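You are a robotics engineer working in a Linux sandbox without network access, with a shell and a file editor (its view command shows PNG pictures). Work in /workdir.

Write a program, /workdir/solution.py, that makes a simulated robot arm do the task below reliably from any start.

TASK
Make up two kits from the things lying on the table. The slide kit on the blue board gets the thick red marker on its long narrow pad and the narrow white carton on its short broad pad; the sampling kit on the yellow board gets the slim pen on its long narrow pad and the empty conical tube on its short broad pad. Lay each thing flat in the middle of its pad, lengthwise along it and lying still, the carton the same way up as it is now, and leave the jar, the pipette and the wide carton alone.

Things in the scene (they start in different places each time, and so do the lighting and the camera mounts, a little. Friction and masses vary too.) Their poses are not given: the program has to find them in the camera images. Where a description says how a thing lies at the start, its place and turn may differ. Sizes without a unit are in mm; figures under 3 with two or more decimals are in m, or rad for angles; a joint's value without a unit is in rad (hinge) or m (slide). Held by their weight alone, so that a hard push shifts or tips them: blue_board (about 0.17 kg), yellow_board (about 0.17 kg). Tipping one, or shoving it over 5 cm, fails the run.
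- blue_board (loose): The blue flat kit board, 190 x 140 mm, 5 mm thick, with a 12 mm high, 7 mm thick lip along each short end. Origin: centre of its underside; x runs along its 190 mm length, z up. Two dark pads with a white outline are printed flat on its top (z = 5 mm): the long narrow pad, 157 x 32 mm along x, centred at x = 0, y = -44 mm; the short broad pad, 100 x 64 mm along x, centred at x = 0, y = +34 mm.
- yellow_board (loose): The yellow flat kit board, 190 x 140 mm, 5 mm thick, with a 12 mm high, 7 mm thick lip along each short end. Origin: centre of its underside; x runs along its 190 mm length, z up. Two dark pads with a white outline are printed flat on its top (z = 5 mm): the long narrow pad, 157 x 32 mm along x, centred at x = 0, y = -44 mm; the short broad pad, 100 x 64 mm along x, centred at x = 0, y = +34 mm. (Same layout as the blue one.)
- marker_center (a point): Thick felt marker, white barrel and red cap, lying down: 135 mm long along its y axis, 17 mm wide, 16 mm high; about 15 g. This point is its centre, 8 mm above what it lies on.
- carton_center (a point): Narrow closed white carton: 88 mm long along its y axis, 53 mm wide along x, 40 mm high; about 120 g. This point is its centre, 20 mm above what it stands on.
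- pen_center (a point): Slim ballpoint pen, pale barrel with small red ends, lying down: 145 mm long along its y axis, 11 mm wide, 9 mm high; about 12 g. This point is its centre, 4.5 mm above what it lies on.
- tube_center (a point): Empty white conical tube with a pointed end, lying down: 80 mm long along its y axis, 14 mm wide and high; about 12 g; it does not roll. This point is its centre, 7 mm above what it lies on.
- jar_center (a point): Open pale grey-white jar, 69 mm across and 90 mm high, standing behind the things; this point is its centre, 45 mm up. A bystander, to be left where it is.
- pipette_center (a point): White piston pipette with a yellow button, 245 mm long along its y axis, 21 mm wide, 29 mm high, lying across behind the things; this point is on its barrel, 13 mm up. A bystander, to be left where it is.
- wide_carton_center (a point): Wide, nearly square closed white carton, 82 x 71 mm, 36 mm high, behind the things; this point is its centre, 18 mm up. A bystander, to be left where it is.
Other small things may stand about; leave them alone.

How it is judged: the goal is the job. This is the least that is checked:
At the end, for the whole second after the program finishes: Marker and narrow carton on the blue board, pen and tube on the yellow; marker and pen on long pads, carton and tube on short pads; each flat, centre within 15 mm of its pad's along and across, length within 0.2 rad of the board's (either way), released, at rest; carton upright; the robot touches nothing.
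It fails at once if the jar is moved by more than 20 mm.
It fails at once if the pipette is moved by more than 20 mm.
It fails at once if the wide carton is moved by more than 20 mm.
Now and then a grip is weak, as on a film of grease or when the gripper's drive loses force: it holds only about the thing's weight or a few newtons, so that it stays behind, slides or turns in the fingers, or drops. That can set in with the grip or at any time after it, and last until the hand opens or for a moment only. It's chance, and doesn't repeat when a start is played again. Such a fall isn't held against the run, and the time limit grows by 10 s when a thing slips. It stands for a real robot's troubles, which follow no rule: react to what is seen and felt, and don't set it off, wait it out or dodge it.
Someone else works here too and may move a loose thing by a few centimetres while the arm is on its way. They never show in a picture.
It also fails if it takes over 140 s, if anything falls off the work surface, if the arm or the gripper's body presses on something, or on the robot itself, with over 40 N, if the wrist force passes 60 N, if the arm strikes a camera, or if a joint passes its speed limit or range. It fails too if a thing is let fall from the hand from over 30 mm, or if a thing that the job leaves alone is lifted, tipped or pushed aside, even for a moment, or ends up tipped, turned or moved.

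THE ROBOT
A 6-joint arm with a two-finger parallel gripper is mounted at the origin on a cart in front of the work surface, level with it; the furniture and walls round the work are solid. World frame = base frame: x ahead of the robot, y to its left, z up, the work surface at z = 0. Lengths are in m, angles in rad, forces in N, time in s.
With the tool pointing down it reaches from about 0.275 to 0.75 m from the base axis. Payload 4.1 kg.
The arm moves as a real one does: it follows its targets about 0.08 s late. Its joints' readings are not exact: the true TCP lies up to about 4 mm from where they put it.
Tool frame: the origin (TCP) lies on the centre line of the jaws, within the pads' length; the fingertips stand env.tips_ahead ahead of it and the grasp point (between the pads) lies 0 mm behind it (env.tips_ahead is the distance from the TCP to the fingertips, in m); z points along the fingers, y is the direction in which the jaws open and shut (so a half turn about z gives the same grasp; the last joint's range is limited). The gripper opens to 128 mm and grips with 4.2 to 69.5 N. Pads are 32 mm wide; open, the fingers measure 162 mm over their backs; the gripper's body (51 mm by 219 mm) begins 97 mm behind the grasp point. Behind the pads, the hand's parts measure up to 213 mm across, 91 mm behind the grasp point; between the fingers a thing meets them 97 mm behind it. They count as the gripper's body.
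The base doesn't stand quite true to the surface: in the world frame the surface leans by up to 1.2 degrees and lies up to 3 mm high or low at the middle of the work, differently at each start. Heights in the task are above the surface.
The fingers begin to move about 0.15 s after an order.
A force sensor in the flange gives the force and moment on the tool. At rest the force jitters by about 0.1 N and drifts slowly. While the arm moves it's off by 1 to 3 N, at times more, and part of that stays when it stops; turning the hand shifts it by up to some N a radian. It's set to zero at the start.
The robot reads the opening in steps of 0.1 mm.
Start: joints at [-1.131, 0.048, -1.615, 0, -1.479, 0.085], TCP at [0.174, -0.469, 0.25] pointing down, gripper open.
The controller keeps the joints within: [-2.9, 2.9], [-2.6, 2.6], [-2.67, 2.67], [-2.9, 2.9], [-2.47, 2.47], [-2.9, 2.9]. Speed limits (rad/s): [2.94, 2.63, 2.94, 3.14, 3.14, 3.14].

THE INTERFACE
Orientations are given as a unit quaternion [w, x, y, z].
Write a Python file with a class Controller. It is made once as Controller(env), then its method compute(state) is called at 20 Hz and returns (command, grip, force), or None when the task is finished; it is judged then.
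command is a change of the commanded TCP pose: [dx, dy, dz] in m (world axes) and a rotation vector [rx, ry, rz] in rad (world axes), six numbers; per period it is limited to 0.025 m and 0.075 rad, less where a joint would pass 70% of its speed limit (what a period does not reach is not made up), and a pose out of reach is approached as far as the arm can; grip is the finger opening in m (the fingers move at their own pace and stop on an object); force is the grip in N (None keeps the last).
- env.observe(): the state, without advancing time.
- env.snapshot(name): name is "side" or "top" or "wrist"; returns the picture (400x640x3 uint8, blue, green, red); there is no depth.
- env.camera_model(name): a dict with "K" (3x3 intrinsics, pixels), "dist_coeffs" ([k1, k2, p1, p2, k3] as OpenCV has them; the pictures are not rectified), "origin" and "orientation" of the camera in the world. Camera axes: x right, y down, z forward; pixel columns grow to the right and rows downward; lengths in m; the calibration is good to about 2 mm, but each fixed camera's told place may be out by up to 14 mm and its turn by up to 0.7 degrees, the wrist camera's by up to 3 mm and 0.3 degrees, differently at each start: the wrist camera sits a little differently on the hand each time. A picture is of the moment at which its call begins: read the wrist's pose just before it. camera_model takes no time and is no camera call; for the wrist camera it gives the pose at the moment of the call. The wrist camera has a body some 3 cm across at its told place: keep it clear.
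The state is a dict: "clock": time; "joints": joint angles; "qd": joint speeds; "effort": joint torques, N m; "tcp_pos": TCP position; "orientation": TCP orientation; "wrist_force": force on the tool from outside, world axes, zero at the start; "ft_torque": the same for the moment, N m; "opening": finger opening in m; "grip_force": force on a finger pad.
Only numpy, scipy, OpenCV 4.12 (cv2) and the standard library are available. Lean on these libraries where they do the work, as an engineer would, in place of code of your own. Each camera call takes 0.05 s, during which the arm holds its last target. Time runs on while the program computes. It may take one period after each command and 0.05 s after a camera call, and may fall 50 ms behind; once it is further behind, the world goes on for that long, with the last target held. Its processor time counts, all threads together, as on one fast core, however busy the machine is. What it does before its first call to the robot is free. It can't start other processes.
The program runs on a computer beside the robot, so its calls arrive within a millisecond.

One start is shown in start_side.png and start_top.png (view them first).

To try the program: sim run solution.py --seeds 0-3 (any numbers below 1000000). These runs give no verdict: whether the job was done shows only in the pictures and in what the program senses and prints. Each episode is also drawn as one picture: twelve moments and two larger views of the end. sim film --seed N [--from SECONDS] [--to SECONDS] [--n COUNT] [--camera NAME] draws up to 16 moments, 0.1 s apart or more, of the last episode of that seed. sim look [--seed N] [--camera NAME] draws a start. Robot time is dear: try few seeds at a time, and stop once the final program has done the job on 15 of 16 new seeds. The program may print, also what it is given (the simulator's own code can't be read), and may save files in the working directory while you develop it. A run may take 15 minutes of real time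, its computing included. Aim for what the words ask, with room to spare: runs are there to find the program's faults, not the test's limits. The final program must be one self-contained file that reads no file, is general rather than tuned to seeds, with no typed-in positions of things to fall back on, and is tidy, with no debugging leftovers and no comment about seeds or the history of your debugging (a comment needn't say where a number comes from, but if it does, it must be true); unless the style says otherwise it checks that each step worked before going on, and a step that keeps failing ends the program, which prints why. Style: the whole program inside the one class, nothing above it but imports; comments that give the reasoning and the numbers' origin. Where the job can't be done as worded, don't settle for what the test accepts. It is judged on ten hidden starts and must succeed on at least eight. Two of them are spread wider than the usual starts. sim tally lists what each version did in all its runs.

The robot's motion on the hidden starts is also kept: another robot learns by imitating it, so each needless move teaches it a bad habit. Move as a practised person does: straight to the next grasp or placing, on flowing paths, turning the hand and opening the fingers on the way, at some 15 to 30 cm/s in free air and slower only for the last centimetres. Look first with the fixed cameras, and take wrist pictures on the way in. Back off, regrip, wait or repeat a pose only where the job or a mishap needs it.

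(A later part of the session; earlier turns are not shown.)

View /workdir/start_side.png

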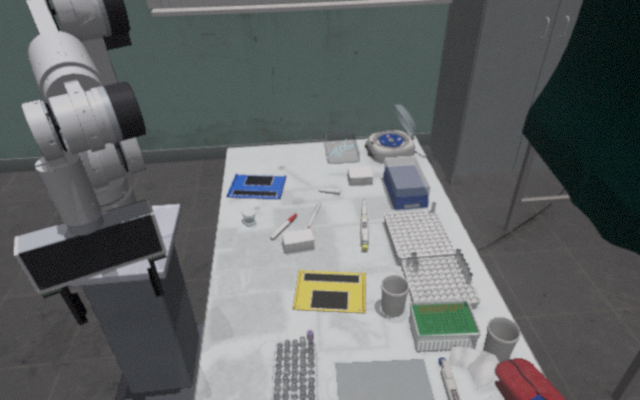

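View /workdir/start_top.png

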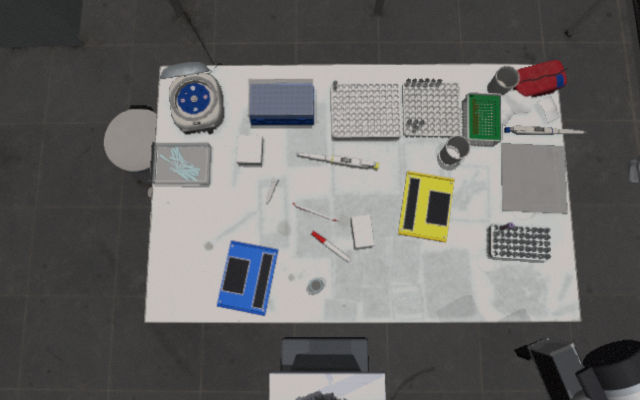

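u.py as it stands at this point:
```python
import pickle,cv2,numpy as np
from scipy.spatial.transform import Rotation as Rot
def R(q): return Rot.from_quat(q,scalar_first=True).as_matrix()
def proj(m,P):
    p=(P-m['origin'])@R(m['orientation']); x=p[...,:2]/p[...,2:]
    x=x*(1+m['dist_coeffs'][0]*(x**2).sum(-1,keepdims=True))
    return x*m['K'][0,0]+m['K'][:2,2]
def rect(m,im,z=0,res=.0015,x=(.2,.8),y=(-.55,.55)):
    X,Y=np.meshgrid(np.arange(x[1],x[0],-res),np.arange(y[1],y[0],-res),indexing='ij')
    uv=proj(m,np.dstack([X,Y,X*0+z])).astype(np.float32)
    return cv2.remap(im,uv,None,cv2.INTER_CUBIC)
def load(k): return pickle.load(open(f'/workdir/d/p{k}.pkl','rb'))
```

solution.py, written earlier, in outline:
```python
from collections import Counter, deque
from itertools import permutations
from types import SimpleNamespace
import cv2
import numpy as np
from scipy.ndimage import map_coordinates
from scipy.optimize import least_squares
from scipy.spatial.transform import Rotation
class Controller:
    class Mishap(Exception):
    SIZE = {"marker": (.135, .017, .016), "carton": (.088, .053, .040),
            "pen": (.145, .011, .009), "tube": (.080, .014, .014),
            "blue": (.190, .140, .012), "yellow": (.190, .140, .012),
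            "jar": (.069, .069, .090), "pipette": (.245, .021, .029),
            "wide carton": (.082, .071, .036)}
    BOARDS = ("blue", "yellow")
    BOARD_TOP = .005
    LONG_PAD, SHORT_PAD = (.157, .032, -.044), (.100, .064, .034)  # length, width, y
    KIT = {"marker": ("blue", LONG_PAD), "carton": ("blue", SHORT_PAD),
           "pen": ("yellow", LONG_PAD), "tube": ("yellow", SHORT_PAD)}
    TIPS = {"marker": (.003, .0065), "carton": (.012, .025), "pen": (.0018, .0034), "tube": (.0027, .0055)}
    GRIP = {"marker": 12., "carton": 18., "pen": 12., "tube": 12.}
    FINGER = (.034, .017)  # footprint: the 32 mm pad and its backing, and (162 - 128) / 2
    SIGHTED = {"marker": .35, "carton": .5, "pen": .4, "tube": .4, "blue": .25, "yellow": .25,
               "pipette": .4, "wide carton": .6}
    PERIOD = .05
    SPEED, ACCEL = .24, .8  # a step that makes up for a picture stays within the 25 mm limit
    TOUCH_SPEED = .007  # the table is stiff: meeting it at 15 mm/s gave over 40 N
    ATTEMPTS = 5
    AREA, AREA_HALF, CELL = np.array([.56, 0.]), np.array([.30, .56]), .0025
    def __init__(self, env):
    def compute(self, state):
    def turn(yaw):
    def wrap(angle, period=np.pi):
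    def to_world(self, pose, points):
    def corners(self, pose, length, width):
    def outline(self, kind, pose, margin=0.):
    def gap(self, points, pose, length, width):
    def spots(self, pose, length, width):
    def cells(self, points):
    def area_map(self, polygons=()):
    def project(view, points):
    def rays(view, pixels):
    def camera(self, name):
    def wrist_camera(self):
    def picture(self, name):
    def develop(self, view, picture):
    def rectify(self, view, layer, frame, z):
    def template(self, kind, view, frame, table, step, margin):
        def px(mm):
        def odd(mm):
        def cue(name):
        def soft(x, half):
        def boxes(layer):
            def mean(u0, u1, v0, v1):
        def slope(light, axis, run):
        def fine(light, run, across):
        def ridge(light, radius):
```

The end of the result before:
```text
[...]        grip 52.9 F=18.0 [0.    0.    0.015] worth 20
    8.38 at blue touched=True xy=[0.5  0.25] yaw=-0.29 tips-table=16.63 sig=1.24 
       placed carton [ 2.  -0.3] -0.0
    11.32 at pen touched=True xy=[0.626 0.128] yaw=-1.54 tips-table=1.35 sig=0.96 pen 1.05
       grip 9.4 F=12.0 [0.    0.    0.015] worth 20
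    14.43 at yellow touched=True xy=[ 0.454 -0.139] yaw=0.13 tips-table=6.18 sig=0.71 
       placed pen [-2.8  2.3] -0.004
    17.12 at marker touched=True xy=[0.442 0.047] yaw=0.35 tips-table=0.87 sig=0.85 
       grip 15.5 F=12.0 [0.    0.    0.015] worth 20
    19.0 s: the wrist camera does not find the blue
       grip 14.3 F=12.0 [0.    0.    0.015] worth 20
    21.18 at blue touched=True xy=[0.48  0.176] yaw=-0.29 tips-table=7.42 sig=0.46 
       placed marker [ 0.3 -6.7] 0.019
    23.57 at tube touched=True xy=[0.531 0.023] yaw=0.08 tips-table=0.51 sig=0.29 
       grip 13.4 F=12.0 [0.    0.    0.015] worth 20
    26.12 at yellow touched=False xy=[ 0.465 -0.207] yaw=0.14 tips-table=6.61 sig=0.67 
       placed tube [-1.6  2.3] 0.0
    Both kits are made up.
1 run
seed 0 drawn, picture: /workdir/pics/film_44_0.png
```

```bash
cd /workdir; python3 -c "import matplotlib" ; cat > show.py <<'E'
import sys
from u import *
from solution import Controller
from types import SimpleNamespace as NS
c=Controller.__new__(Controller)
def tile(L,S,sc=.6):
    t,m,p=L['pics'][S['i']]; v=NS(**m); im=cv2.undistort(p,v.K,v.dist)
    seen=np.unpackbits(S['seen']).reshape(400,640)
    cv2.drawContours(im,cv2.findContours(1-seen,cv2.RETR_LIST,1)[0],-1,(200,0,200),1)
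    k=S['kind']; z=S['z']+(0 if k in c.BOARDS else c.SIZE[k][2]*(1 if 'carton' in k else .5))
    for pose,col in ((S['guess'],(0,200,255)),(S['pose'] if S['ok'] else S['raw'],(0,200,0) if S['ok'] else (0,0,255))):
        cv2.polylines(im,[c.project(v,np.c_[c.outline(k,pose,.002),[z]*4]).round().astype(np.int32)],True,col,1 if col[1]==200 and col[2] else 2)
    im=cv2.resize(im,None,fx=sc,fy=sc,interpolation=cv2.INTER_AREA)
    cv2.putText(im,f"{L.get('n','')} {S['t']:.1f} {k} {S['score']:.2f} v{S['vis']:.2f} z{S['hand'][2]*1e3:.0f} {S['cpu']*1e3:.0f}ms",(3,232),0,.45,(0,255,255),1)
    return im
def mosaic(ims,f='a.png',n=5):
    ims=ims+[ims[0]*0]*(-len(ims)%n); cv2.imwrite(f,np.vstack([np.hstack(ims[i:i+n]) for i in range(0,len(ims),n)]))
def run(n): L=pickle.load(open(f'd/run{n}.pkl','rb')); L['n']=n; return L
def plot(L,t0=0,t1=999,f='b.png'):
    T=np.array(L['tr']); T=T[(T[:,0]>=t0)&(T[:,0]<=t1)]; t=T[:,0]; v=np.diff(T[:,1:5],axis=0)/np.diff(t)[:,None]
    rows=[([T[:,3],T[:,7]],0,.2),([np.r_[0,np.hypot(v[:,0],v[:,1])],np.r_[0,v[:,2]],np.r_[0,v[:,3]]*.2],-.3,.35),([T[:,9],T[:,10],T[:,11]],-.005,.005),([T[:,15],T[:,17]],-5,30),([T[:,16]],0,.13)]
    im=np.full((1000,1900,3),255,np.uint8); X=(t-t[0])/(t[-1]-t[0])*1890
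    for s in range(int(t[0])+1,int(t[-1])+1):
        x=int((s-t[0])/(t[-1]-t[0])*1890); cv2.line(im,(x,0),(x,1000),(225,)*3); cv2.putText(im,str(s),(x,12),0,.4,(0,0,0))
    for i,(ys,a,b) in enumerate(rows):
        y0=int(200*i+195+a/(b-a)*190); cv2.line(im,(0,y0),(1900,y0),(170,)*3)
        for y,col in zip(ys,((200,0,0),(0,0,220),(0,150,0))): cv2.polylines(im,[np.c_[X,200*i+195-(y-a)/(b-a)*190].astype(np.int32)],False,col,1,cv2.LINE_AA)
    for p in L['pics']: cv2.circle(im,(int((p[0]-t[0])/(t[-1]-t[0])*1890),205),3,(0,0,0),-1)
    cv2.imwrite(f,im)
if __name__=='__main__':
    L=run(sys.argv[1]); a=[float(x) for x in sys.argv[2:]] or [0,999]
    mosaic([tile(L,S) for S in L['sights'] if a[0]<=S['t']<=a[1]][:40]); plot(L,*a)
E
python3 show.py 0 0 21
```

View /workdir/a.png

View /workdir/b.png

View /workdir/pics/film_44_0.png

```text
Traceback (most recent call last):
  File "<string>", line 1, in <module>
    import matplotlib
ModuleNotFoundError: No module named 'matplotlib'
```

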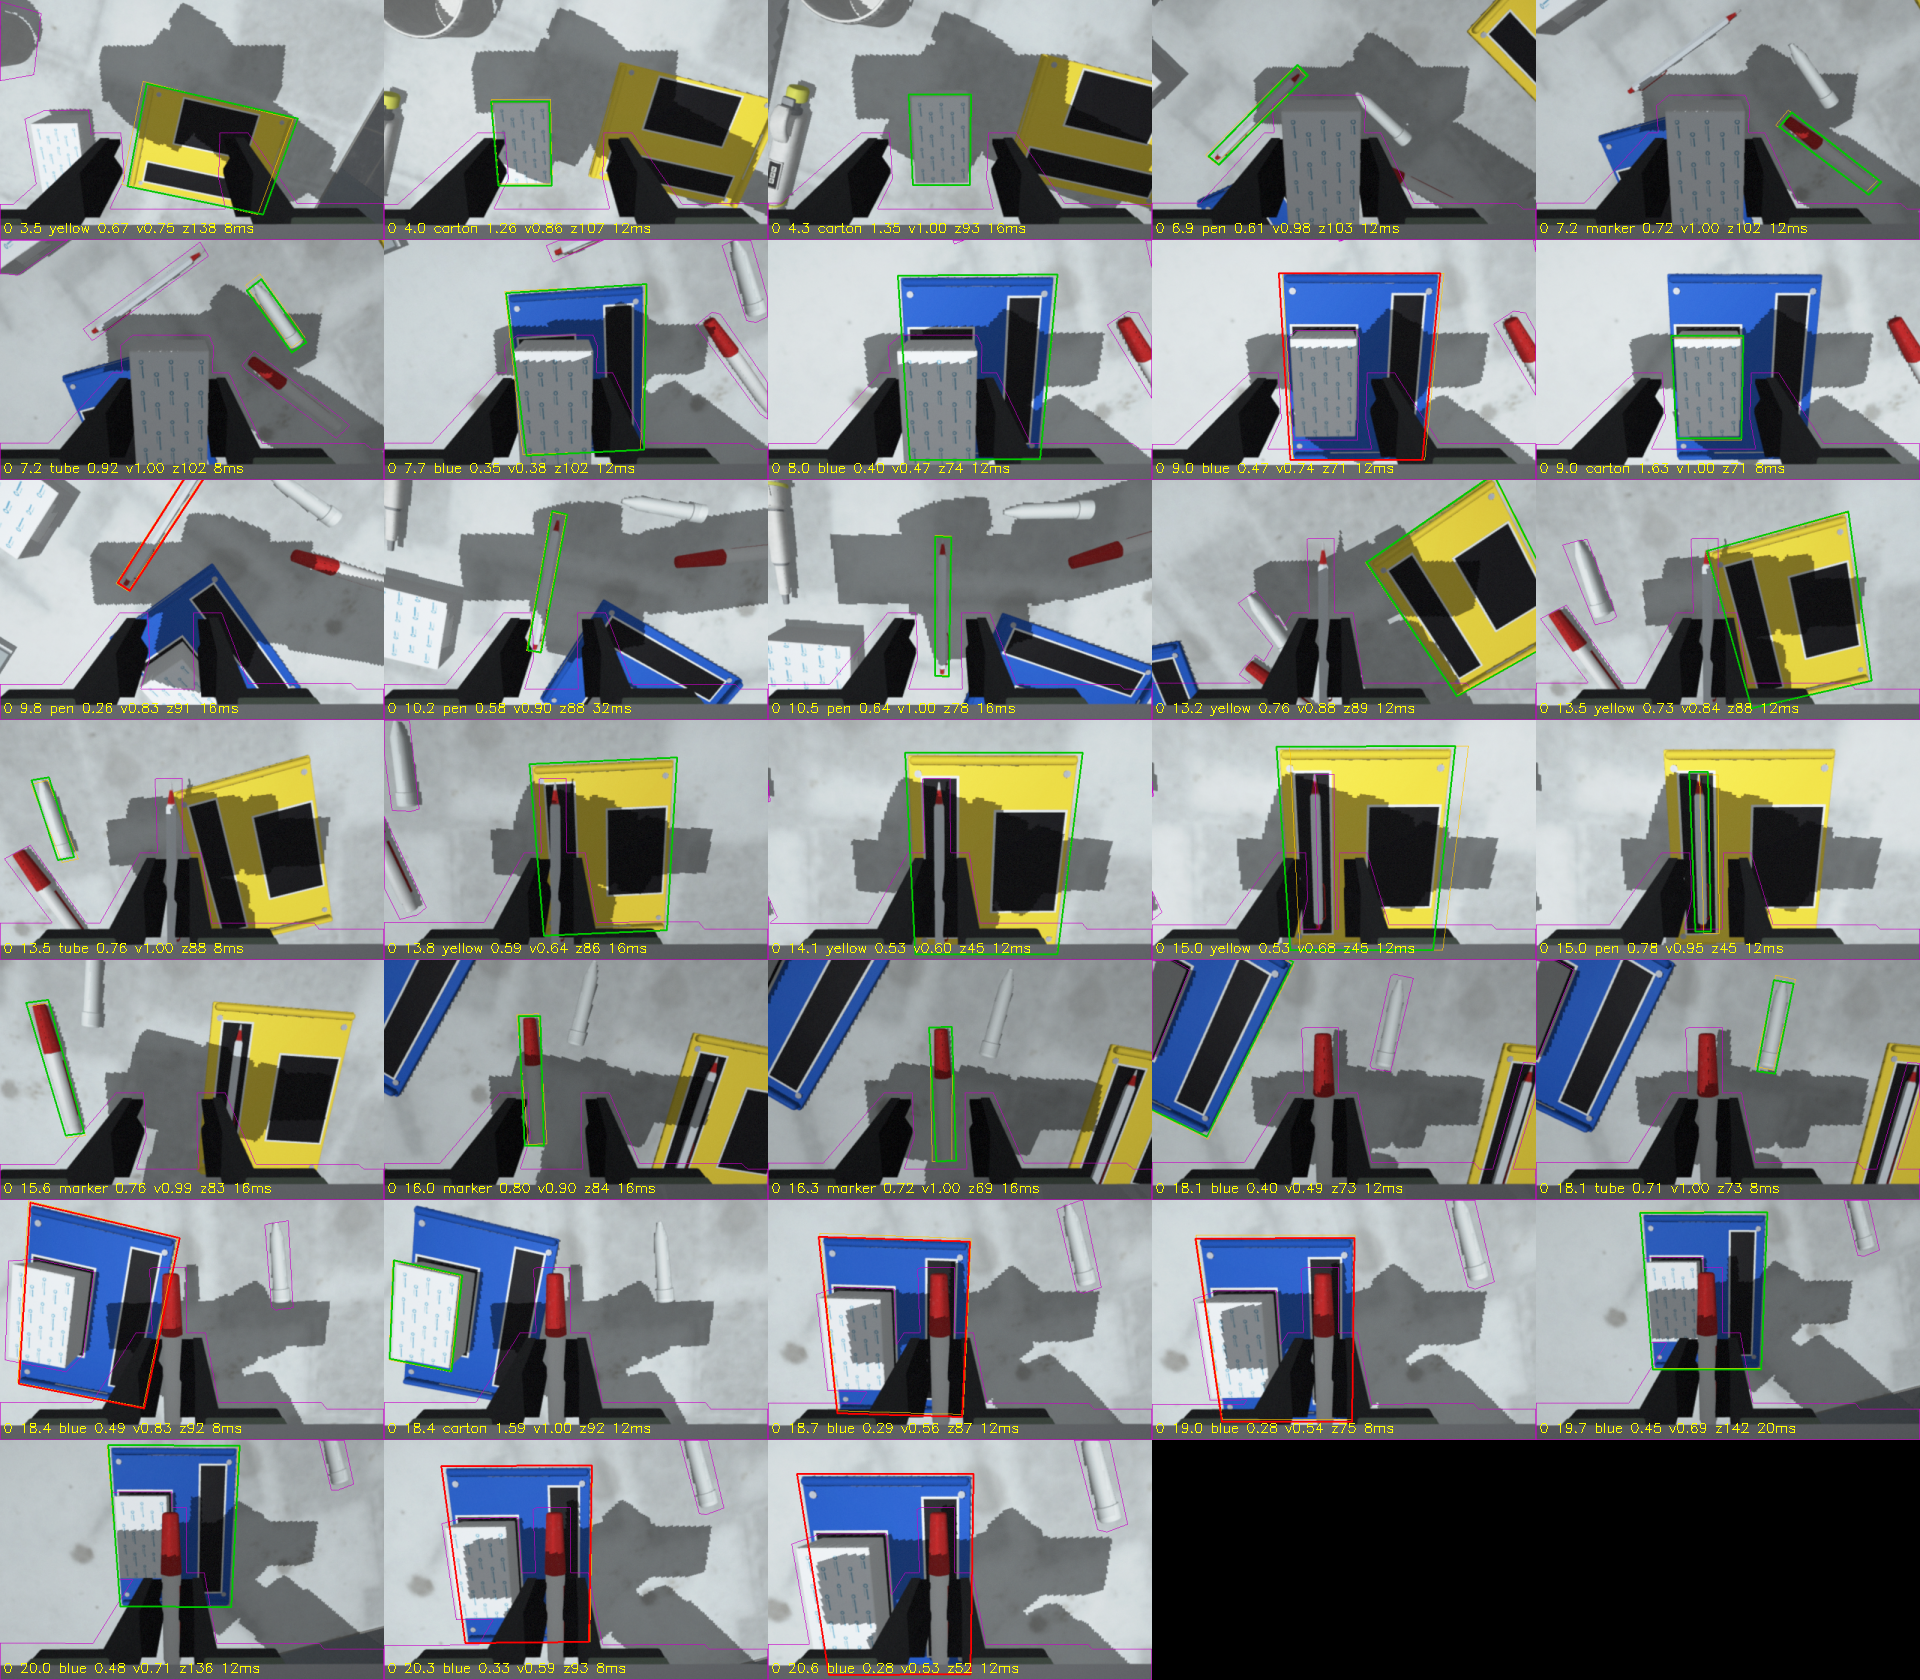

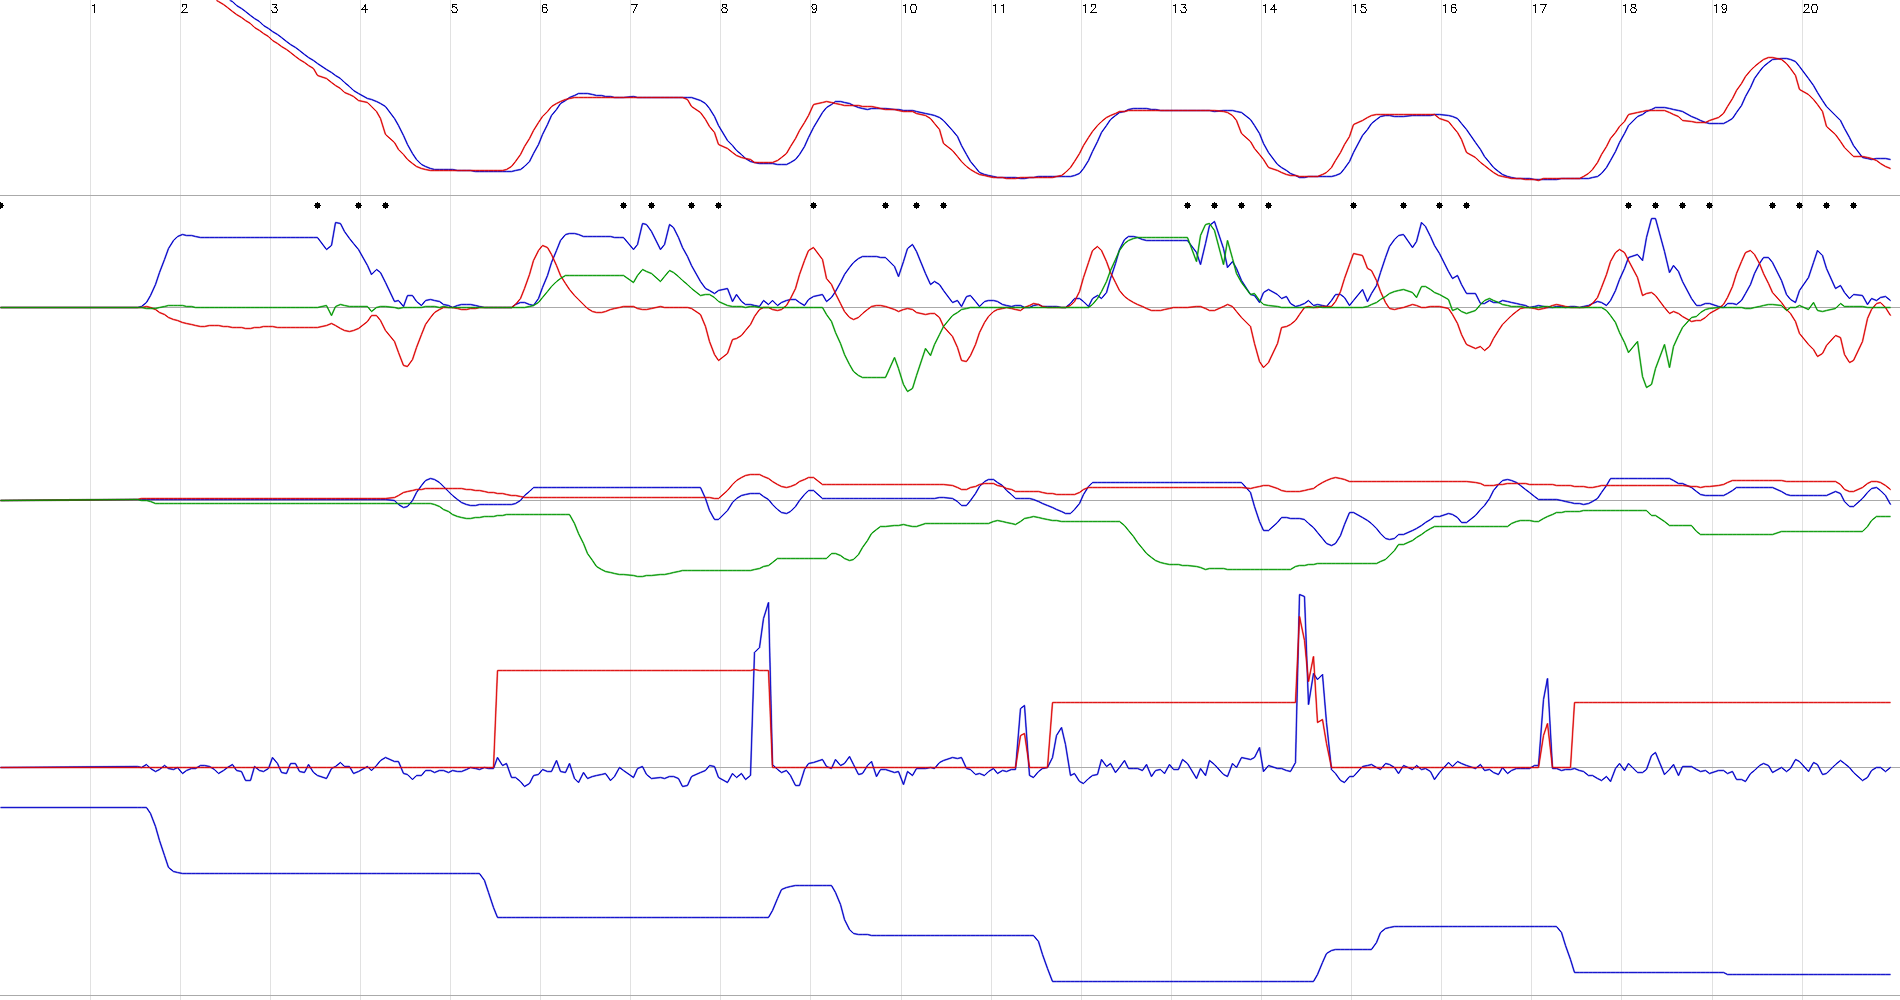

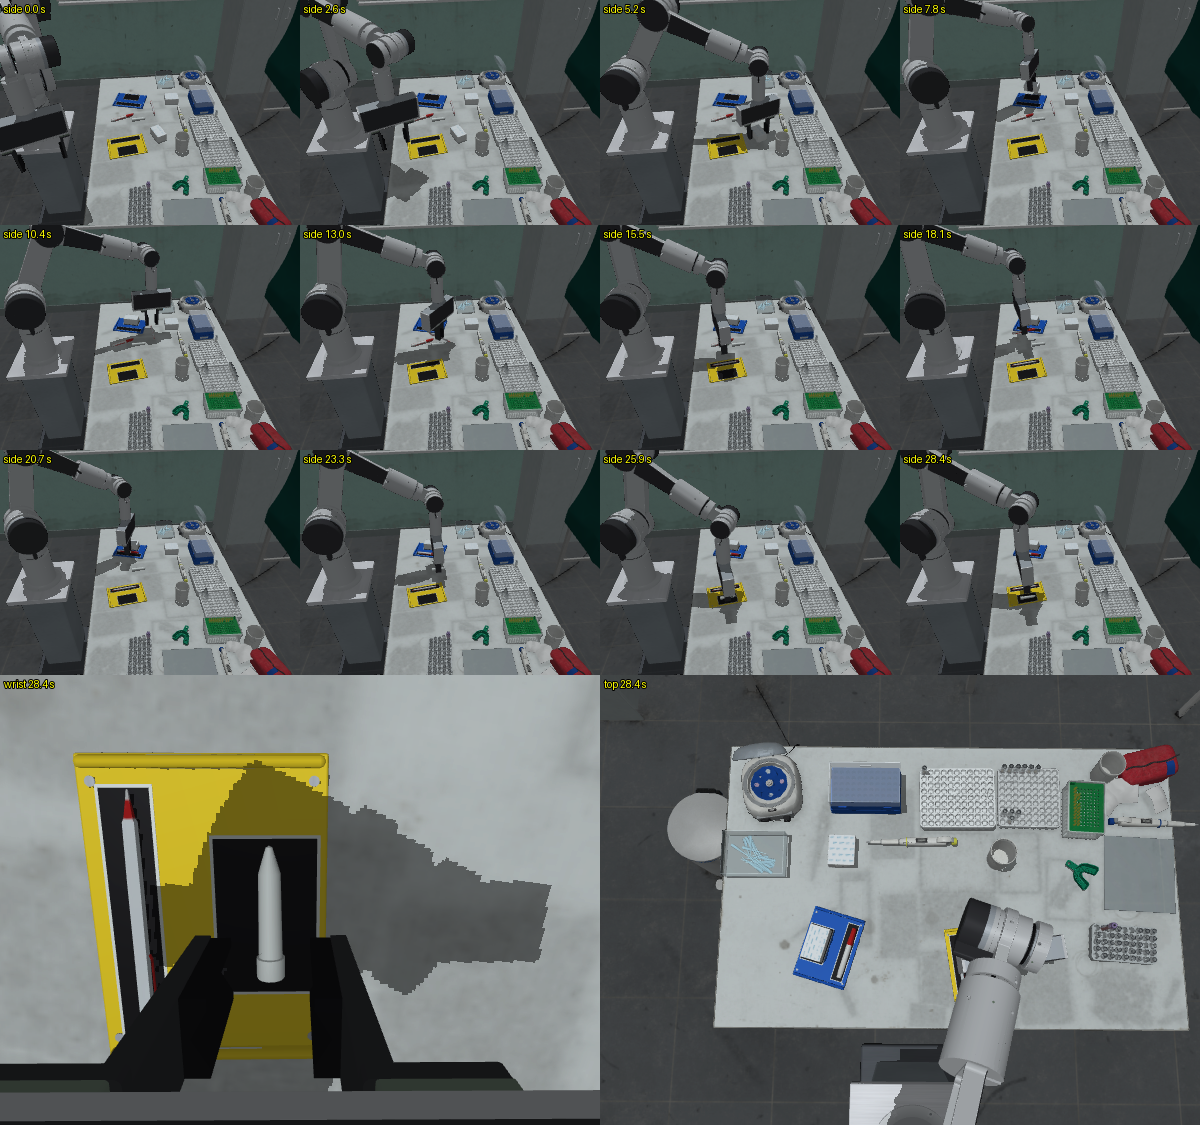

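```bash
cd /workdir; python3 - <<'E'
from show import *
np.set_printoptions(suppress=True,linewidth=170,precision=1)
L=run(0); T=np.array(L['tr'])
print('t  hand xyz | wanted xyz | hand-(cmd 2 ago) xyz | trim | fz')
for i in range(2,len(T)):
    if 4.2<T[i,0]<6.9 or 11.8<T[i,0]<15:
        cmd=T[i-2,5:8]+T[i-2,9:12]
        print('%.2f'%T[i,0],T[i,1:4]*1e3,T[i,5:8]*1e3,(T[i,1:4]-cmd)*1e3,T[i,9:12]*1e3,round(T[i,15],1))
for S in L['sights']:
    if S['kind'] in('blue','yellow'): print(S['t'],S['kind'],S['ok'],S['raw']*1e3,S['pose']*1e3,[(round(S['h'][S['kind'],i][1]*1e3,1),round(S['h'][S['kind'],i][2]*1e3,1)) for i in range(3) if (S['kind'],i) in S['h']])
print(L['mount']*1e3)
E
```

```text
t  hand xyz | wanted xyz | hand-(cmd 2 ago) xyz | trim | fz
4.22 [ 624.6 -129.8   96.6] [ 627.8 -125.9   80.7] [-0.2 -1.2  3.7] [ 0.   0.1 -0.2] 1.3
4.28 [ 628.3 -127.7   92.6] [ 628.7 -125.    63.7] [ 1.7 -0.8  5. ] [ 0.   0.1 -0.2] 1.8
4.38 [ 629.  -125.8   80.8] [ 628.8 -124.9   55.5] [ 1.2 -0.   0.4] [-0.   0.1 -0.2] 1.2
4.42 [ 630.2 -125.9   73.1] [ 628.8 -124.9   48.4] [ 1.4 -1.   9.6] [-0.2  0.3 -0.2] 1.1
4.47 [ 630.3 -125.9   63.1] [ 628.8 -124.9   42.4] [ 1.5 -1.1  7.8] [-0.4  0.4 -0.2] -1.1
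4.53 [ 628.3 -125.6   52.9] [ 628.8 -124.9   37.3] [-0.3 -1.   4.7] [-0.3  0.5 -0.2] -1.1
4.58 [ 626.3 -125.3   44. ] [ 628.8 -124.9   33.3] [-2.1 -0.8  1.9] [-0.   0.5 -0.2] -2.1
4.62 [ 625.4 -125.1   37.2] [ 628.8 -124.9   30.2] [-3.2 -0.7  0.1] [ 0.4  0.5 -0.2] -1.4
4.67 [ 625.6 -125.    32.5] [ 628.8 -124.9   28.1] [-3.2 -0.7 -0.6] [ 0.8  0.6 -0.2] -1.5
4.72 [ 626.7 -125.    29.6] [ 628.8 -124.9   26.7] [-2.5 -0.7 -0.4] [ 1.   0.6 -0.2] -0.5
4.78 [ 628.  -124.9   27.9] [ 628.8 -124.9   25.9] [-1.6 -0.6  0. ] [ 1.1  0.6 -0.2] -0.4
4.83 [ 629.2 -124.9   27. ] [ 628.8 -124.9   25.5] [-0.7 -0.6  0.5] [ 1.1  0.6 -0.3] -0.9
4.88 [ 630.2 -124.9   26.6] [ 628.8 -124.9   25.3] [ 0.2 -0.6  0.9] [ 0.9  0.6 -0.4] -0.6
4.92 [ 630.7 -124.9   26.5] [ 628.8 -124.9   25.3] [ 0.7 -0.6  1.3] [ 0.7  0.6 -0.5] -0.4
4.97 [ 630.9 -124.9   26.5] [ 628.8 -124.9   25.3] [ 1.1 -0.6  1.5] [ 0.5  0.6 -0.6] -0.8
5.03 [ 630.9 -124.9   26.4] [ 628.8 -124.9   25.3] [ 1.3 -0.6  1.6] [ 0.2  0.6 -0.7] -0.6
5.08 [ 630.6 -124.8   26.2] [ 628.8 -124.9   25.3] [ 1.3 -0.6  1.5] [ 0.   0.6 -0.9] -0.7
5.12 [ 630.1 -124.8   25.9] [ 628.8 -124.9   25.3] [ 1.1 -0.5  1.3] [-0.1  0.6 -0.9] -0.6
5.17 [ 629.6 -124.7   25.5] [ 628.8 -124.9   25.3] [ 0.7 -0.4  1.1] [-0.2  0.6 -1. ] -0.3
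5.22 [ 629.1 -124.6   25.3] [ 628.8 -124.9   25.3] [ 0.4 -0.4  0.9] [-0.3  0.5 -1. ] 0.0
5.28 [ 628.9 -124.6   25.1] [ 628.8 -124.9   25.3] [ 0.2 -0.3  0.8] [-0.3  0.5 -0.9] -0.0
5.33 [ 628.8 -124.6   25.1] [ 628.8 -124.9   25.3] [ 0.2 -0.3  0.7] [-0.3  0.5 -0.9] -0.3
5.38 [ 628.8 -124.6   25.1] [ 628.8 -124.9   25.3] [ 0.2 -0.2  0.7] [-0.3  0.4 -0.9] -0.0
5.42 [ 628.8 -124.6   25.1] [ 628.8 -124.9   25.3] [ 0.2 -0.2  0.7] [-0.2  0.4 -0.9] -0.1
5.47 [ 628.8 -124.6   25.1] [ 628.8 -124.9   25.3] [ 0.2 -0.2  0.7] [-0.2  0.4 -0.8] -0.1
5.53 [ 628.8 -124.6   25.1] [ 628.8 -124.9   25.3] [ 0.2 -0.2  0.7] [-0.2  0.4 -0.8] 1.9
5.58 [ 628.8 -124.6   25.1] [ 628.8 -124.9   25.8] [ 0.2 -0.1  0.6] [-0.2  0.3 -0.8] 0.5
5.62 [ 628.8 -124.6   25.1] [ 628.8 -124.9   27.3] [ 0.2 -0.1  0.6] [-0.2  0.3 -0.8] 0.8
5.67 [ 628.8 -124.6   25.1] [ 628.8 -124.9   30.3] [ 0.2 -0.1  0.1] [-0.2  0.3 -0.8] -1.8
5.72 [ 628.4 -124.5   25.5] [ 628.8 -124.9   35.3] [-0.2  0.  -1. ] [-0.2  0.2 -0.8] -1.8
5.78 [ 627.6 -124.5   27. ] [ 628.7 -124.4   42.3] [-1.   0.1 -2.6] [-0.   0.2 -0.8] -2.6
5.83 [ 626.9 -124.4   30.2] [ 628.2 -123.    50.6] [-1.8  0.2 -4.3] [ 0.2  0.1 -0.8] -3.4
5.88 [ 626.5 -124.4   35.7] [ 627.3 -120.1   59.5] [-2.2 -0.1 -5.8] [ 0.5  0.1 -0.8] -2.9
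5.92 [ 626.6 -124.    43.7] [ 625.7 -115.4   68.2] [-1.9 -1.2 -6.2] [ 0.6  0.1 -0.8] -1.4
5.97 [ 627.1 -122.6   53.5] [ 623.5 -108.7   75.9] [-0.6 -2.6 -5.3] [ 0.6  0.1 -0.8] -1.3
6.03 [ 627.6 -119.3   64. ] [ 620.7 -100.2   82.5] [ 1.3 -4.1 -3.4] [ 0.6  0.1 -0.8] -0.4
6.08 [ 627.5 -113.9   74.2] [617.4 -90.2  88.1] [ 3.4 -5.3 -0.9] [ 0.6  0.1 -0.8] -0.7
6.12 [ 626.4 -106.3   83.2] [613.8 -79.3  92.6] [ 5.  -6.3  1.4] [ 0.6  0.1 -0.8] -0.6
6.17 [623.9 -96.8  90.4] [610.1 -67.9  96.2] [ 5.8 -6.8  3. ] [ 0.6  0.1 -0.8] 1.3
6.22 [620.3 -86.   95.9] [606.3 -56.5  98.9] [ 5.8 -6.8  4. ] [ 0.6  0.1 -0.8] -0.6
6.28 [616.1 -74.3  99.9] [602.5 -45.1 100.7] [ 5.4 -6.6  4.5] [ 0.6  0.1 -0.8] -0.9
6.33 [611.8 -62.4 102.9] [598.8 -33.7 101.8] [ 4.8 -6.1  4.8] [ 0.6  0.1 -0.8] 0.7
6.38 [607.5 -50.6 105. ] [595.  -22.3 102.4] [ 4.4 -5.6  5.1] [ 0.6  0.1 -1.2] -2.0
6.42 [603.2 -38.9 106.3] [591.3 -10.9 102.6] [ 3.8 -5.4  5.3] [ 0.6  0.1 -1.8] -2.6
6.47 [599.3 -27.4 106.9] [587.5   0.5 102.7] [ 3.7 -5.2  5.8] [ 0.6  0.1 -2.3] -0.8
6.53 [595.6 -15.9 106.7] [583.7  11.9 102.7] [ 3.7 -5.2  5.9] [ 0.6  0.1 -2.8] -2.0
6.58 [591.7  -4.5 106. ] [580.   23.3 102.7] [ 3.6 -5.1  5.6] [ 0.6  0.1 -3.2] -1.6
6.62 [587.7   6.9 105.1] [576.2  34.7 102.7] [ 3.3 -5.1  5.2] [ 0.6  0.1 -3.5] -1.4
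6.67 [583.6  18.3 104.3] [572.5  46.1 102.7] [ 3.  -5.1  4.8] [ 0.6  0.1 -3.7] -1.2
6.72 [579.7  29.7 103.6] [568.7  57.5 102.7] [ 2.8 -5.1  4.4] [ 0.6  0.1 -3.8] -1.0
6.78 [575.8  41.1 103.2] [565.   68.9 102.7] [ 2.7 -5.1  4.2] [ 0.6  0.1 -3.8] -2.3
6.83 [572.   52.5 103. ] [561.2  80.3 102.7] [ 2.7 -5.1  4.1] [ 0.6  0.1 -3.9] -1.7
6.88 [568.3  63.9 103. ] [557.4  91.7 102.7] [ 2.7 -5.1  4.1] [ 0.6  0.1 -3.9] 0.1
11.82 [626.7 128.6  19.1] [626.  128.4  23.8] [ 1.2 -0.1  0.9] [-0.7  0.3 -1.1] 4.4
11.88 [626.  128.4  19.4] [626.  128.4  28.8] [ 0.6 -0.3 -0.3] [-0.7  0.3 -1.1] -1.3
11.93 [624.6 128.   20.4] [626.  128.4  35.7] [-0.7 -0.7 -2.2] [-0.5  0.3 -1.1] -1.0
11.97 [623.1 127.6  23.1] [626.  128.4  43.7] [-2.2 -1.1 -4.6] [-0.2  0.4 -1.1] -2.5
12.03 [622.2 127.3  28.2] [625.7 128.   52.1] [-3.3 -1.4 -6.4] [ 0.3  0.5 -1.1] -2.9
12.07 [622.4 127.4  35.9] [624.9 126.8  60.1] [-3.4 -1.4 -6.7] [ 0.7  0.6 -1.1] -2.0
12.12 [623.8 127.8  45.6] [623.4 124.4  66.9] [-2.2 -0.7 -5.4] [ 0.9  0.6 -1.1] -1.4
12.18 [625.8 128.1  56. ] [620.8 120.4  72.8] [ 0.1  0.6 -2.9] [ 0.9  0.6 -1.1] -1.3
12.22 [627.1 127.3  65.7] [617.2 114.9  77.6] [ 2.8  2.3 -0.1] [ 0.9  0.6 -1.1] 1.6
12.28 [626.9 124.9  73.6] [612.5 107.7  81.4] [5.2 3.8 1.9] [ 0.9  0.6 -1.1] 0.3
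12.32 [624.8 120.5  79.5] [607.1  99.4  84.2] [6.7 5.  3.1] [ 0.9  0.6 -1.1] 0.8
12.38 [620.8 114.2  83.7] [601.1  90.2  86.2] [7.3 5.8 3.5] [ 0.9  0.6 -1.1] -0.9
12.43 [615.1 106.1  86.5] [594.9  80.7  87.5] [7.1 6.1 3.4] [ 0.9  0.6 -1.1] 0.0
12.47 [608.1  96.9  88.4] [588.7  71.1  88.2] [6.1 6.  3.3] [ 0.9  0.6 -1.4] 1.4
12.53 [601.2  87.   89.7] [582.5  61.6  88.5] [5.3 5.7 3.4] [ 0.9  0.6 -1.6] -0.1
12.57 [594.4  77.1  90.6] [576.3  52.   88.6] [4.8 5.3 3.8] [ 0.9  0.6 -1.9] -0.2
12.62 [587.9  67.2  91.1] [570.1  42.5  88.6] [4.4 4.9 4.3] [ 0.9  0.6 -2.2] -0.1
12.68 [581.5  57.4  91.2] [563.9  33.   88.6] [4.3 4.7 4.5] [ 0.9  0.6 -2.5] -0.6
12.72 [575.3  47.8  90.9] [557.7  23.4  88.6] [4.3 4.6 4.5] [ 0.9  0.6 -2.8] 0.7
12.78 [569.1  38.2  90.5] [551.5  13.9  88.6] [4.3 4.6 4.4] [ 0.9  0.6 -3. ] -1.6
12.82 [562.8  28.6  90. ] [545.3   4.3  88.6] [4.2 4.5 4.1] [ 0.9  0.6 -3.2] -0.5
12.88 [556.6  19.   89.5] [539.1  -5.2  88.6] [4.2 4.5 3.9] [ 0.9  0.6 -3.3] -0.3
12.93 [550.3   9.4  89.1] [532.9 -14.8  88.6] [4.1 4.5 3.7] [ 0.9  0.6 -3.4] -1.1
12.97 [544.   -0.1  88.9] [526.6 -24.3  88.6] [4.1 4.4 3.5] [ 0.9  0.6 -3.4] 0.6
13.03 [537.8  -9.7  88.8] [520.4 -33.9  88.6] [4.1 4.4 3.5] [ 0.9  0.6 -3.4] -0.3
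13.07 [531.7 -19.3  88.8] [514.2 -43.4  88.6] [4.1 4.4 3.5] [ 0.9  0.6 -3.4] -0.4
13.12 [525.5 -28.9  88.8] [508.  -52.9  88.6] [4.2 4.4 3.6] [ 0.9  0.6 -3.4] 1.5
13.18 [519.4 -38.4  88.8] [495.5 -72.1  88.6] [4.3 4.3 3.6] [ 0.9  0.6 -3.4] 0.9
13.28 [508.8 -53.9  89.1] [489.3 -81.8  88.6] [-0.1 -1.6  3.9] [ 0.9  0.6 -3.5] -2.0
13.32 [505.4 -60.4  89.3] [483.1 -91.2  88.6] [ 9.  11.   4.1] [ 0.9  0.6 -3.6] -0.1
13.38 [500.2 -70.1  89.1] [ 477.3 -100.1   88.6] [10.  11.1  4. ] [ 0.9  0.6 -3.6] -1.3
13.43 [492.6 -81.8  88.6] [ 472.  -108.3   88.6] [8.5 8.8 3.5] [ 0.9  0.6 -3.6] 1.3
13.47 [484.  -93.8  88.1] [ 463.6 -121.5   88.6] [5.7 5.7 3.1] [ 0.9  0.6 -3.6] 0.7
13.57 [ 471.9 -110.1   88.4] [ 460.5 -126.5   88.1] [-1.1 -2.4  3.4] [ 0.9  0.6 -3.6] -1.1
13.62 [ 469.  -116.2   89. ] [ 458.  -130.5   86.6] [4.4 4.6 4. ] [ 0.9  0.6 -3.7] -1.5
13.68 [ 465.6 -123.2   89. ] [ 456.2 -133.5   83.6] [4.2 2.6 4.5] [ 0.9  0.6 -3.7] 0.7
13.72 [ 462.5 -129.1   88.3] [ 454.8 -135.7   78.6] [3.5 0.7 5.3] [ 0.9  0.6 -3.7] 0.0
13.78 [ 460.5 -133.3   86.5] [ 453.7 -137.9   64.3] [ 3.4 -0.4  6.5] [ 0.9  0.6 -3.7] 1.9
13.88 [ 458.1 -137.1   79.8] [ 453.5 -138.3   56.4] [ 2.4 -2.   4.8] [ 0.4  0.6 -3.7] 1.6
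13.93 [ 459.9 -138.2   73.6] [ 453.6 -138.5   49.1] [ 5.3 -0.9 12.9] [-0.3  0.6 -3.7] 2.0
13.97 [ 460.  -139.    64.3] [ 453.6 -138.5   42.6] [ 6.1 -1.3 11.5] [-1.1  0.7 -3.7] 3.7
14.03 [ 457.4 -138.8   54.1] [ 453.6 -138.5   37. ] [ 4.2 -1.   8.7] [-1.6  0.8 -3.7] -0.6
14.07 [ 454.5 -138.4   44.6] [ 453.6 -138.7   28.5] [ 2.1 -0.6  5.7] [-1.6  0.8 -3.7] 0.4
14.18 [ 450.2 -137.5   32.1] [ 453.6 -138.8   25.5] [-1.8  0.3 -1.3] [-1.2  0.6 -3.7] -0.2
14.22 [ 451.6 -137.9   28.6] [ 453.7 -138.9   23.2] [-0.4  0.1  3.8] [-0.9  0.5 -3.7] -0.2
14.28 [ 453.5 -138.4   25.3] [ 453.7 -138.9   21.7] [ 1.  -0.2  3.5] [-0.9  0.5 -3.7] -0.6
14.32 [ 454.  -138.7   22.5] [ 453.7 -138.9   20.7] [ 1.2 -0.3  2.9] [-0.9  0.4 -3.7] -0.7
14.38 [ 453.9 -138.9   20.1] [ 453.7 -138.9   20.1] [ 1.2 -0.5  2.1] [-1.   0.4 -3.5] 1.1
14.43 [ 454.1 -139.2   18.9] [ 454.1 -139.2   19.2] [ 1.4 -0.7  1.8] [-1.   0.4 -3.5] 32.0
14.47 [ 454.7 -139.4   18.9] [ 454.1 -139.2   19.2] [ 2.  -0.9  2.3] [-1.   0.5 -3.4] 31.5
14.53 [ 455.7 -139.7   19. ] [ 454.1 -139.2   19.2] [ 2.6 -1.   3.3] [-1.2  0.5 -3.4] 11.6
14.57 [ 456.1 -139.9   18.9] [ 454.1 -139.2   19.2] [ 3.  -1.1  3.2] [-1.5  0.6 -3.4] 17.4
14.62 [ 456.3 -140.2   19. ] [ 454.1 -139.2   19.7] [ 3.5 -1.6  3.2] [-1.7  0.7 -3.4] 16.3
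14.68 [ 456.5 -140.5   19.1] [ 454.1 -139.2   21.2] [ 3.8 -1.9  3.3] [-2.   0.9 -3.3] 17.1
14.72 [ 456.3 -140.5   19.2] [ 454.1 -139.2   24.2] [ 3.9 -2.   2.9] [-2.3  1.1 -3.3] 8.4
14.78 [ 455.2 -140.1   19.4] [ 454.1 -139.2   29.2] [ 3.1 -1.8  1.6] [-2.4  1.2 -3.3] -0.3
14.82 [ 453.  -139.4   20.3] [ 454.1 -139.2   36.2] [ 1.2 -1.2 -0.5] [-2.3  1.2 -3.3] -1.0
14.88 [ 450.9 -138.9   23. ] [ 454.1 -139.2   44.4] [-0.8 -0.8 -2.8] [-1.9  1.1 -3.3] -2.3
14.93 [ 449.2 -138.5   27.9] [ 454.1 -139.2   53.2] [-2.6 -0.5 -4.9] [-1.3  1.1 -3.3] -2.8
14.97 [ 448.9 -138.3   35.3] [ 454.1 -139.2   61.6] [-3.3 -0.3 -5.8] [-0.7  1.  -3.3] -1.6
3.525 yellow True [ 457.7 -180.5 3297.9] [ 459.5 -180.9 3274.2] [(np.float64(1.9), np.float64(0.9)), (np.float64(5.5), np.float64(9.0)), (np.float64(13.7), np.float64(7.7))]
7.675 blue True [ 490.1  218.4 -312.7] [ 490.1  217.7 -294.1] [(np.float64(1.6), np.float64(8.6)), (np.float64(2.9), np.float64(27.9)), (np.float64(-1.0), np.float64(30.3))]
7.975 blue True [ 490.4  218.6 -294.1] [ 490.7  217.9 -293.8] [(np.float64(5.8), np.float64(1.6)), (np.float64(3.1), np.float64(24.7)), (np.float64(12.3), np.float64(22.1))]
9.025 blue False [ 491.6  220.8 -293.8] [ 490.7  217.9 -293.8] [(np.float64(5.8), np.float64(1.6)), (np.float64(3.1), np.float64(24.7)), (np.float64(12.3), np.float64(22.1))]
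13.175 yellow True [ 457.6 -182.1 3274.2] [ 458.9 -181.8 3274.2] [(np.float64(0.8), np.float64(0.7)), (np.float64(0.7), np.float64(6.2)), (np.float64(15.3), np.float64(6.9))]
13.475 yellow True [ 458.7 -180.8 3274.2] [ 459.5 -182.  3274. ] [(np.float64(0.8), np.float64(0.7)), (np.float64(0.7), np.float64(6.2)), (np.float64(15.3), np.float64(6.9))]
13.775 yellow True [ 459.4 -181.  3274. ] [ 459.9 -182.1 3274.4] [(np.float64(0.8), np.float64(0.7)), (np.float64(0.7), np.float64(6.2)), (np.float64(15.3), np.float64(6.9))]
14.075 yellow True [ 459.8 -181.1 3274.4] [ 460.  -182.5 3273.3] [(np.float64(0.8), np.float64(0.7)), (np.float64(0.7), np.float64(6.2)), (np.float64(15.3), np.float64(6.9))]
15.025 yellow True [ 457.2 -172.8 3263.3] [ 458.5 -172.6 3278.4] [(np.float64(0.8), np.float64(0.7)), (np.float64(0.7), np.float64(6.2)), (np.float64(15.3), np.float64(6.9))]
18.075 blue True [ 493.9  218.  -293.8] [ 493.8  219.  -297.3] [(np.float64(5.8), np.float64(1.6)), (np.float64(0.6), np.float64(19.1)), (np.float64(12.3), np.float64(22.1))]
18.375 blue False [ 492.3  217.3 -297.3] [ 493.8  219.  -297.3] [(np.float64(5.8), np.float64(1.6)), (np.float64(0.6), np.float64(19.1)), (np.float64(12.3), np.float64(22.1))]
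18.675 blue False [ 491.3  220.8 -297.3] [ 493.8  219.  -297.3] [(np.float64(5.8), np.float64(1.6)), (np.float64(0.6), np.float64(19.1)), (np.float64(12.3), np.float64(22.1))]
18.975 blue False [ 491.3  220.8 -297.3] [ 493.8  219.  -297.3] [(np.float64(5.8), np.float64(1.6)), (np.float64(0.6), np.float64(19.1)), (np.float64(12.3), np.float64(22.1))]
19.675 blue True [ 491.5  221.7 -297.3] [ 492.3  219.8 -290.1] [(np.float64(5.8), np.float64(1.6)), (np.float64(0.6), np.float64(19.1)), (np.float64(12.3), np.float64(22.1))]
19.975 blue True [ 491.3  220.1 -290.1] [ 492.5  219.3 -296.1] [(np.float64(5.8), np.float64(1.6)), (np.float64(0.6), np.float64(19.1)), (np.float64(12.3), np.float64(22.1))]
20.275 blue False [ 492.8  220.2 -296.1] [ 492.5  219.3 -296.1] [(np.float64(5.8), np.float64(1.6)), (np.float64(0.6), np.float64(19.1)), (np.float64(12.3), np.float64(22.1))]
20.575 blue False [ 492.5  219.3 -296.1] [ 492.5  219.3 -296.1] [(np.float64(5.8), np.float64(1.6)), (np.float64(0.6), np.float64(19.1)), (np.float64(12.3), np.float64(22.1))]
21.825 blue False [ 491.9  217.4 -296.1] [ 492.5  219.3 -296.1] [(np.float64(5.8), np.float64(1.6)), (np.float64(0.6), np.float64(19.1)), (np.float64(12.3), np.float64(22.1))]
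24.775 yellow True [ 456.2 -170.9 3278.4] [ 457.9 -172.6 3279.2] [(np.float64(0.8), np.float64(0.7)), (np.float64(0.7), np.float64(6.2)), (np.float64(15.3), np.float64(6.9))]
25.075 yellow True [ 457.6 -170.6 3279.2] [ 458.4 -172.2 3278.4] [(np.float64(0.8), np.float64(0.7)), (np.float64(0.7), np.float64(6.2)), (np.float64(15.3), np.float64(6.9))]
25.375 yellow False [ 458.4 -172.2 3278.4] [ 458.4 -172.2 3278.4] [(np.float64(0.8), np.float64(0.7)), (np.float64(0.7), np.float64(6.2)), (np.float64(15.3), np.float64(6.9))]
26.725 yellow True [ 457.7 -167.2 3278.4] [ 457.9 -165.9 3278.2] [(np.float64(0.8), np.float64(0.7)), (np.float64(0.7), np.float64(6.2)), (np.float64(15.3), np.float64(6.9))]
[-0.7 -2.   0. ]
```

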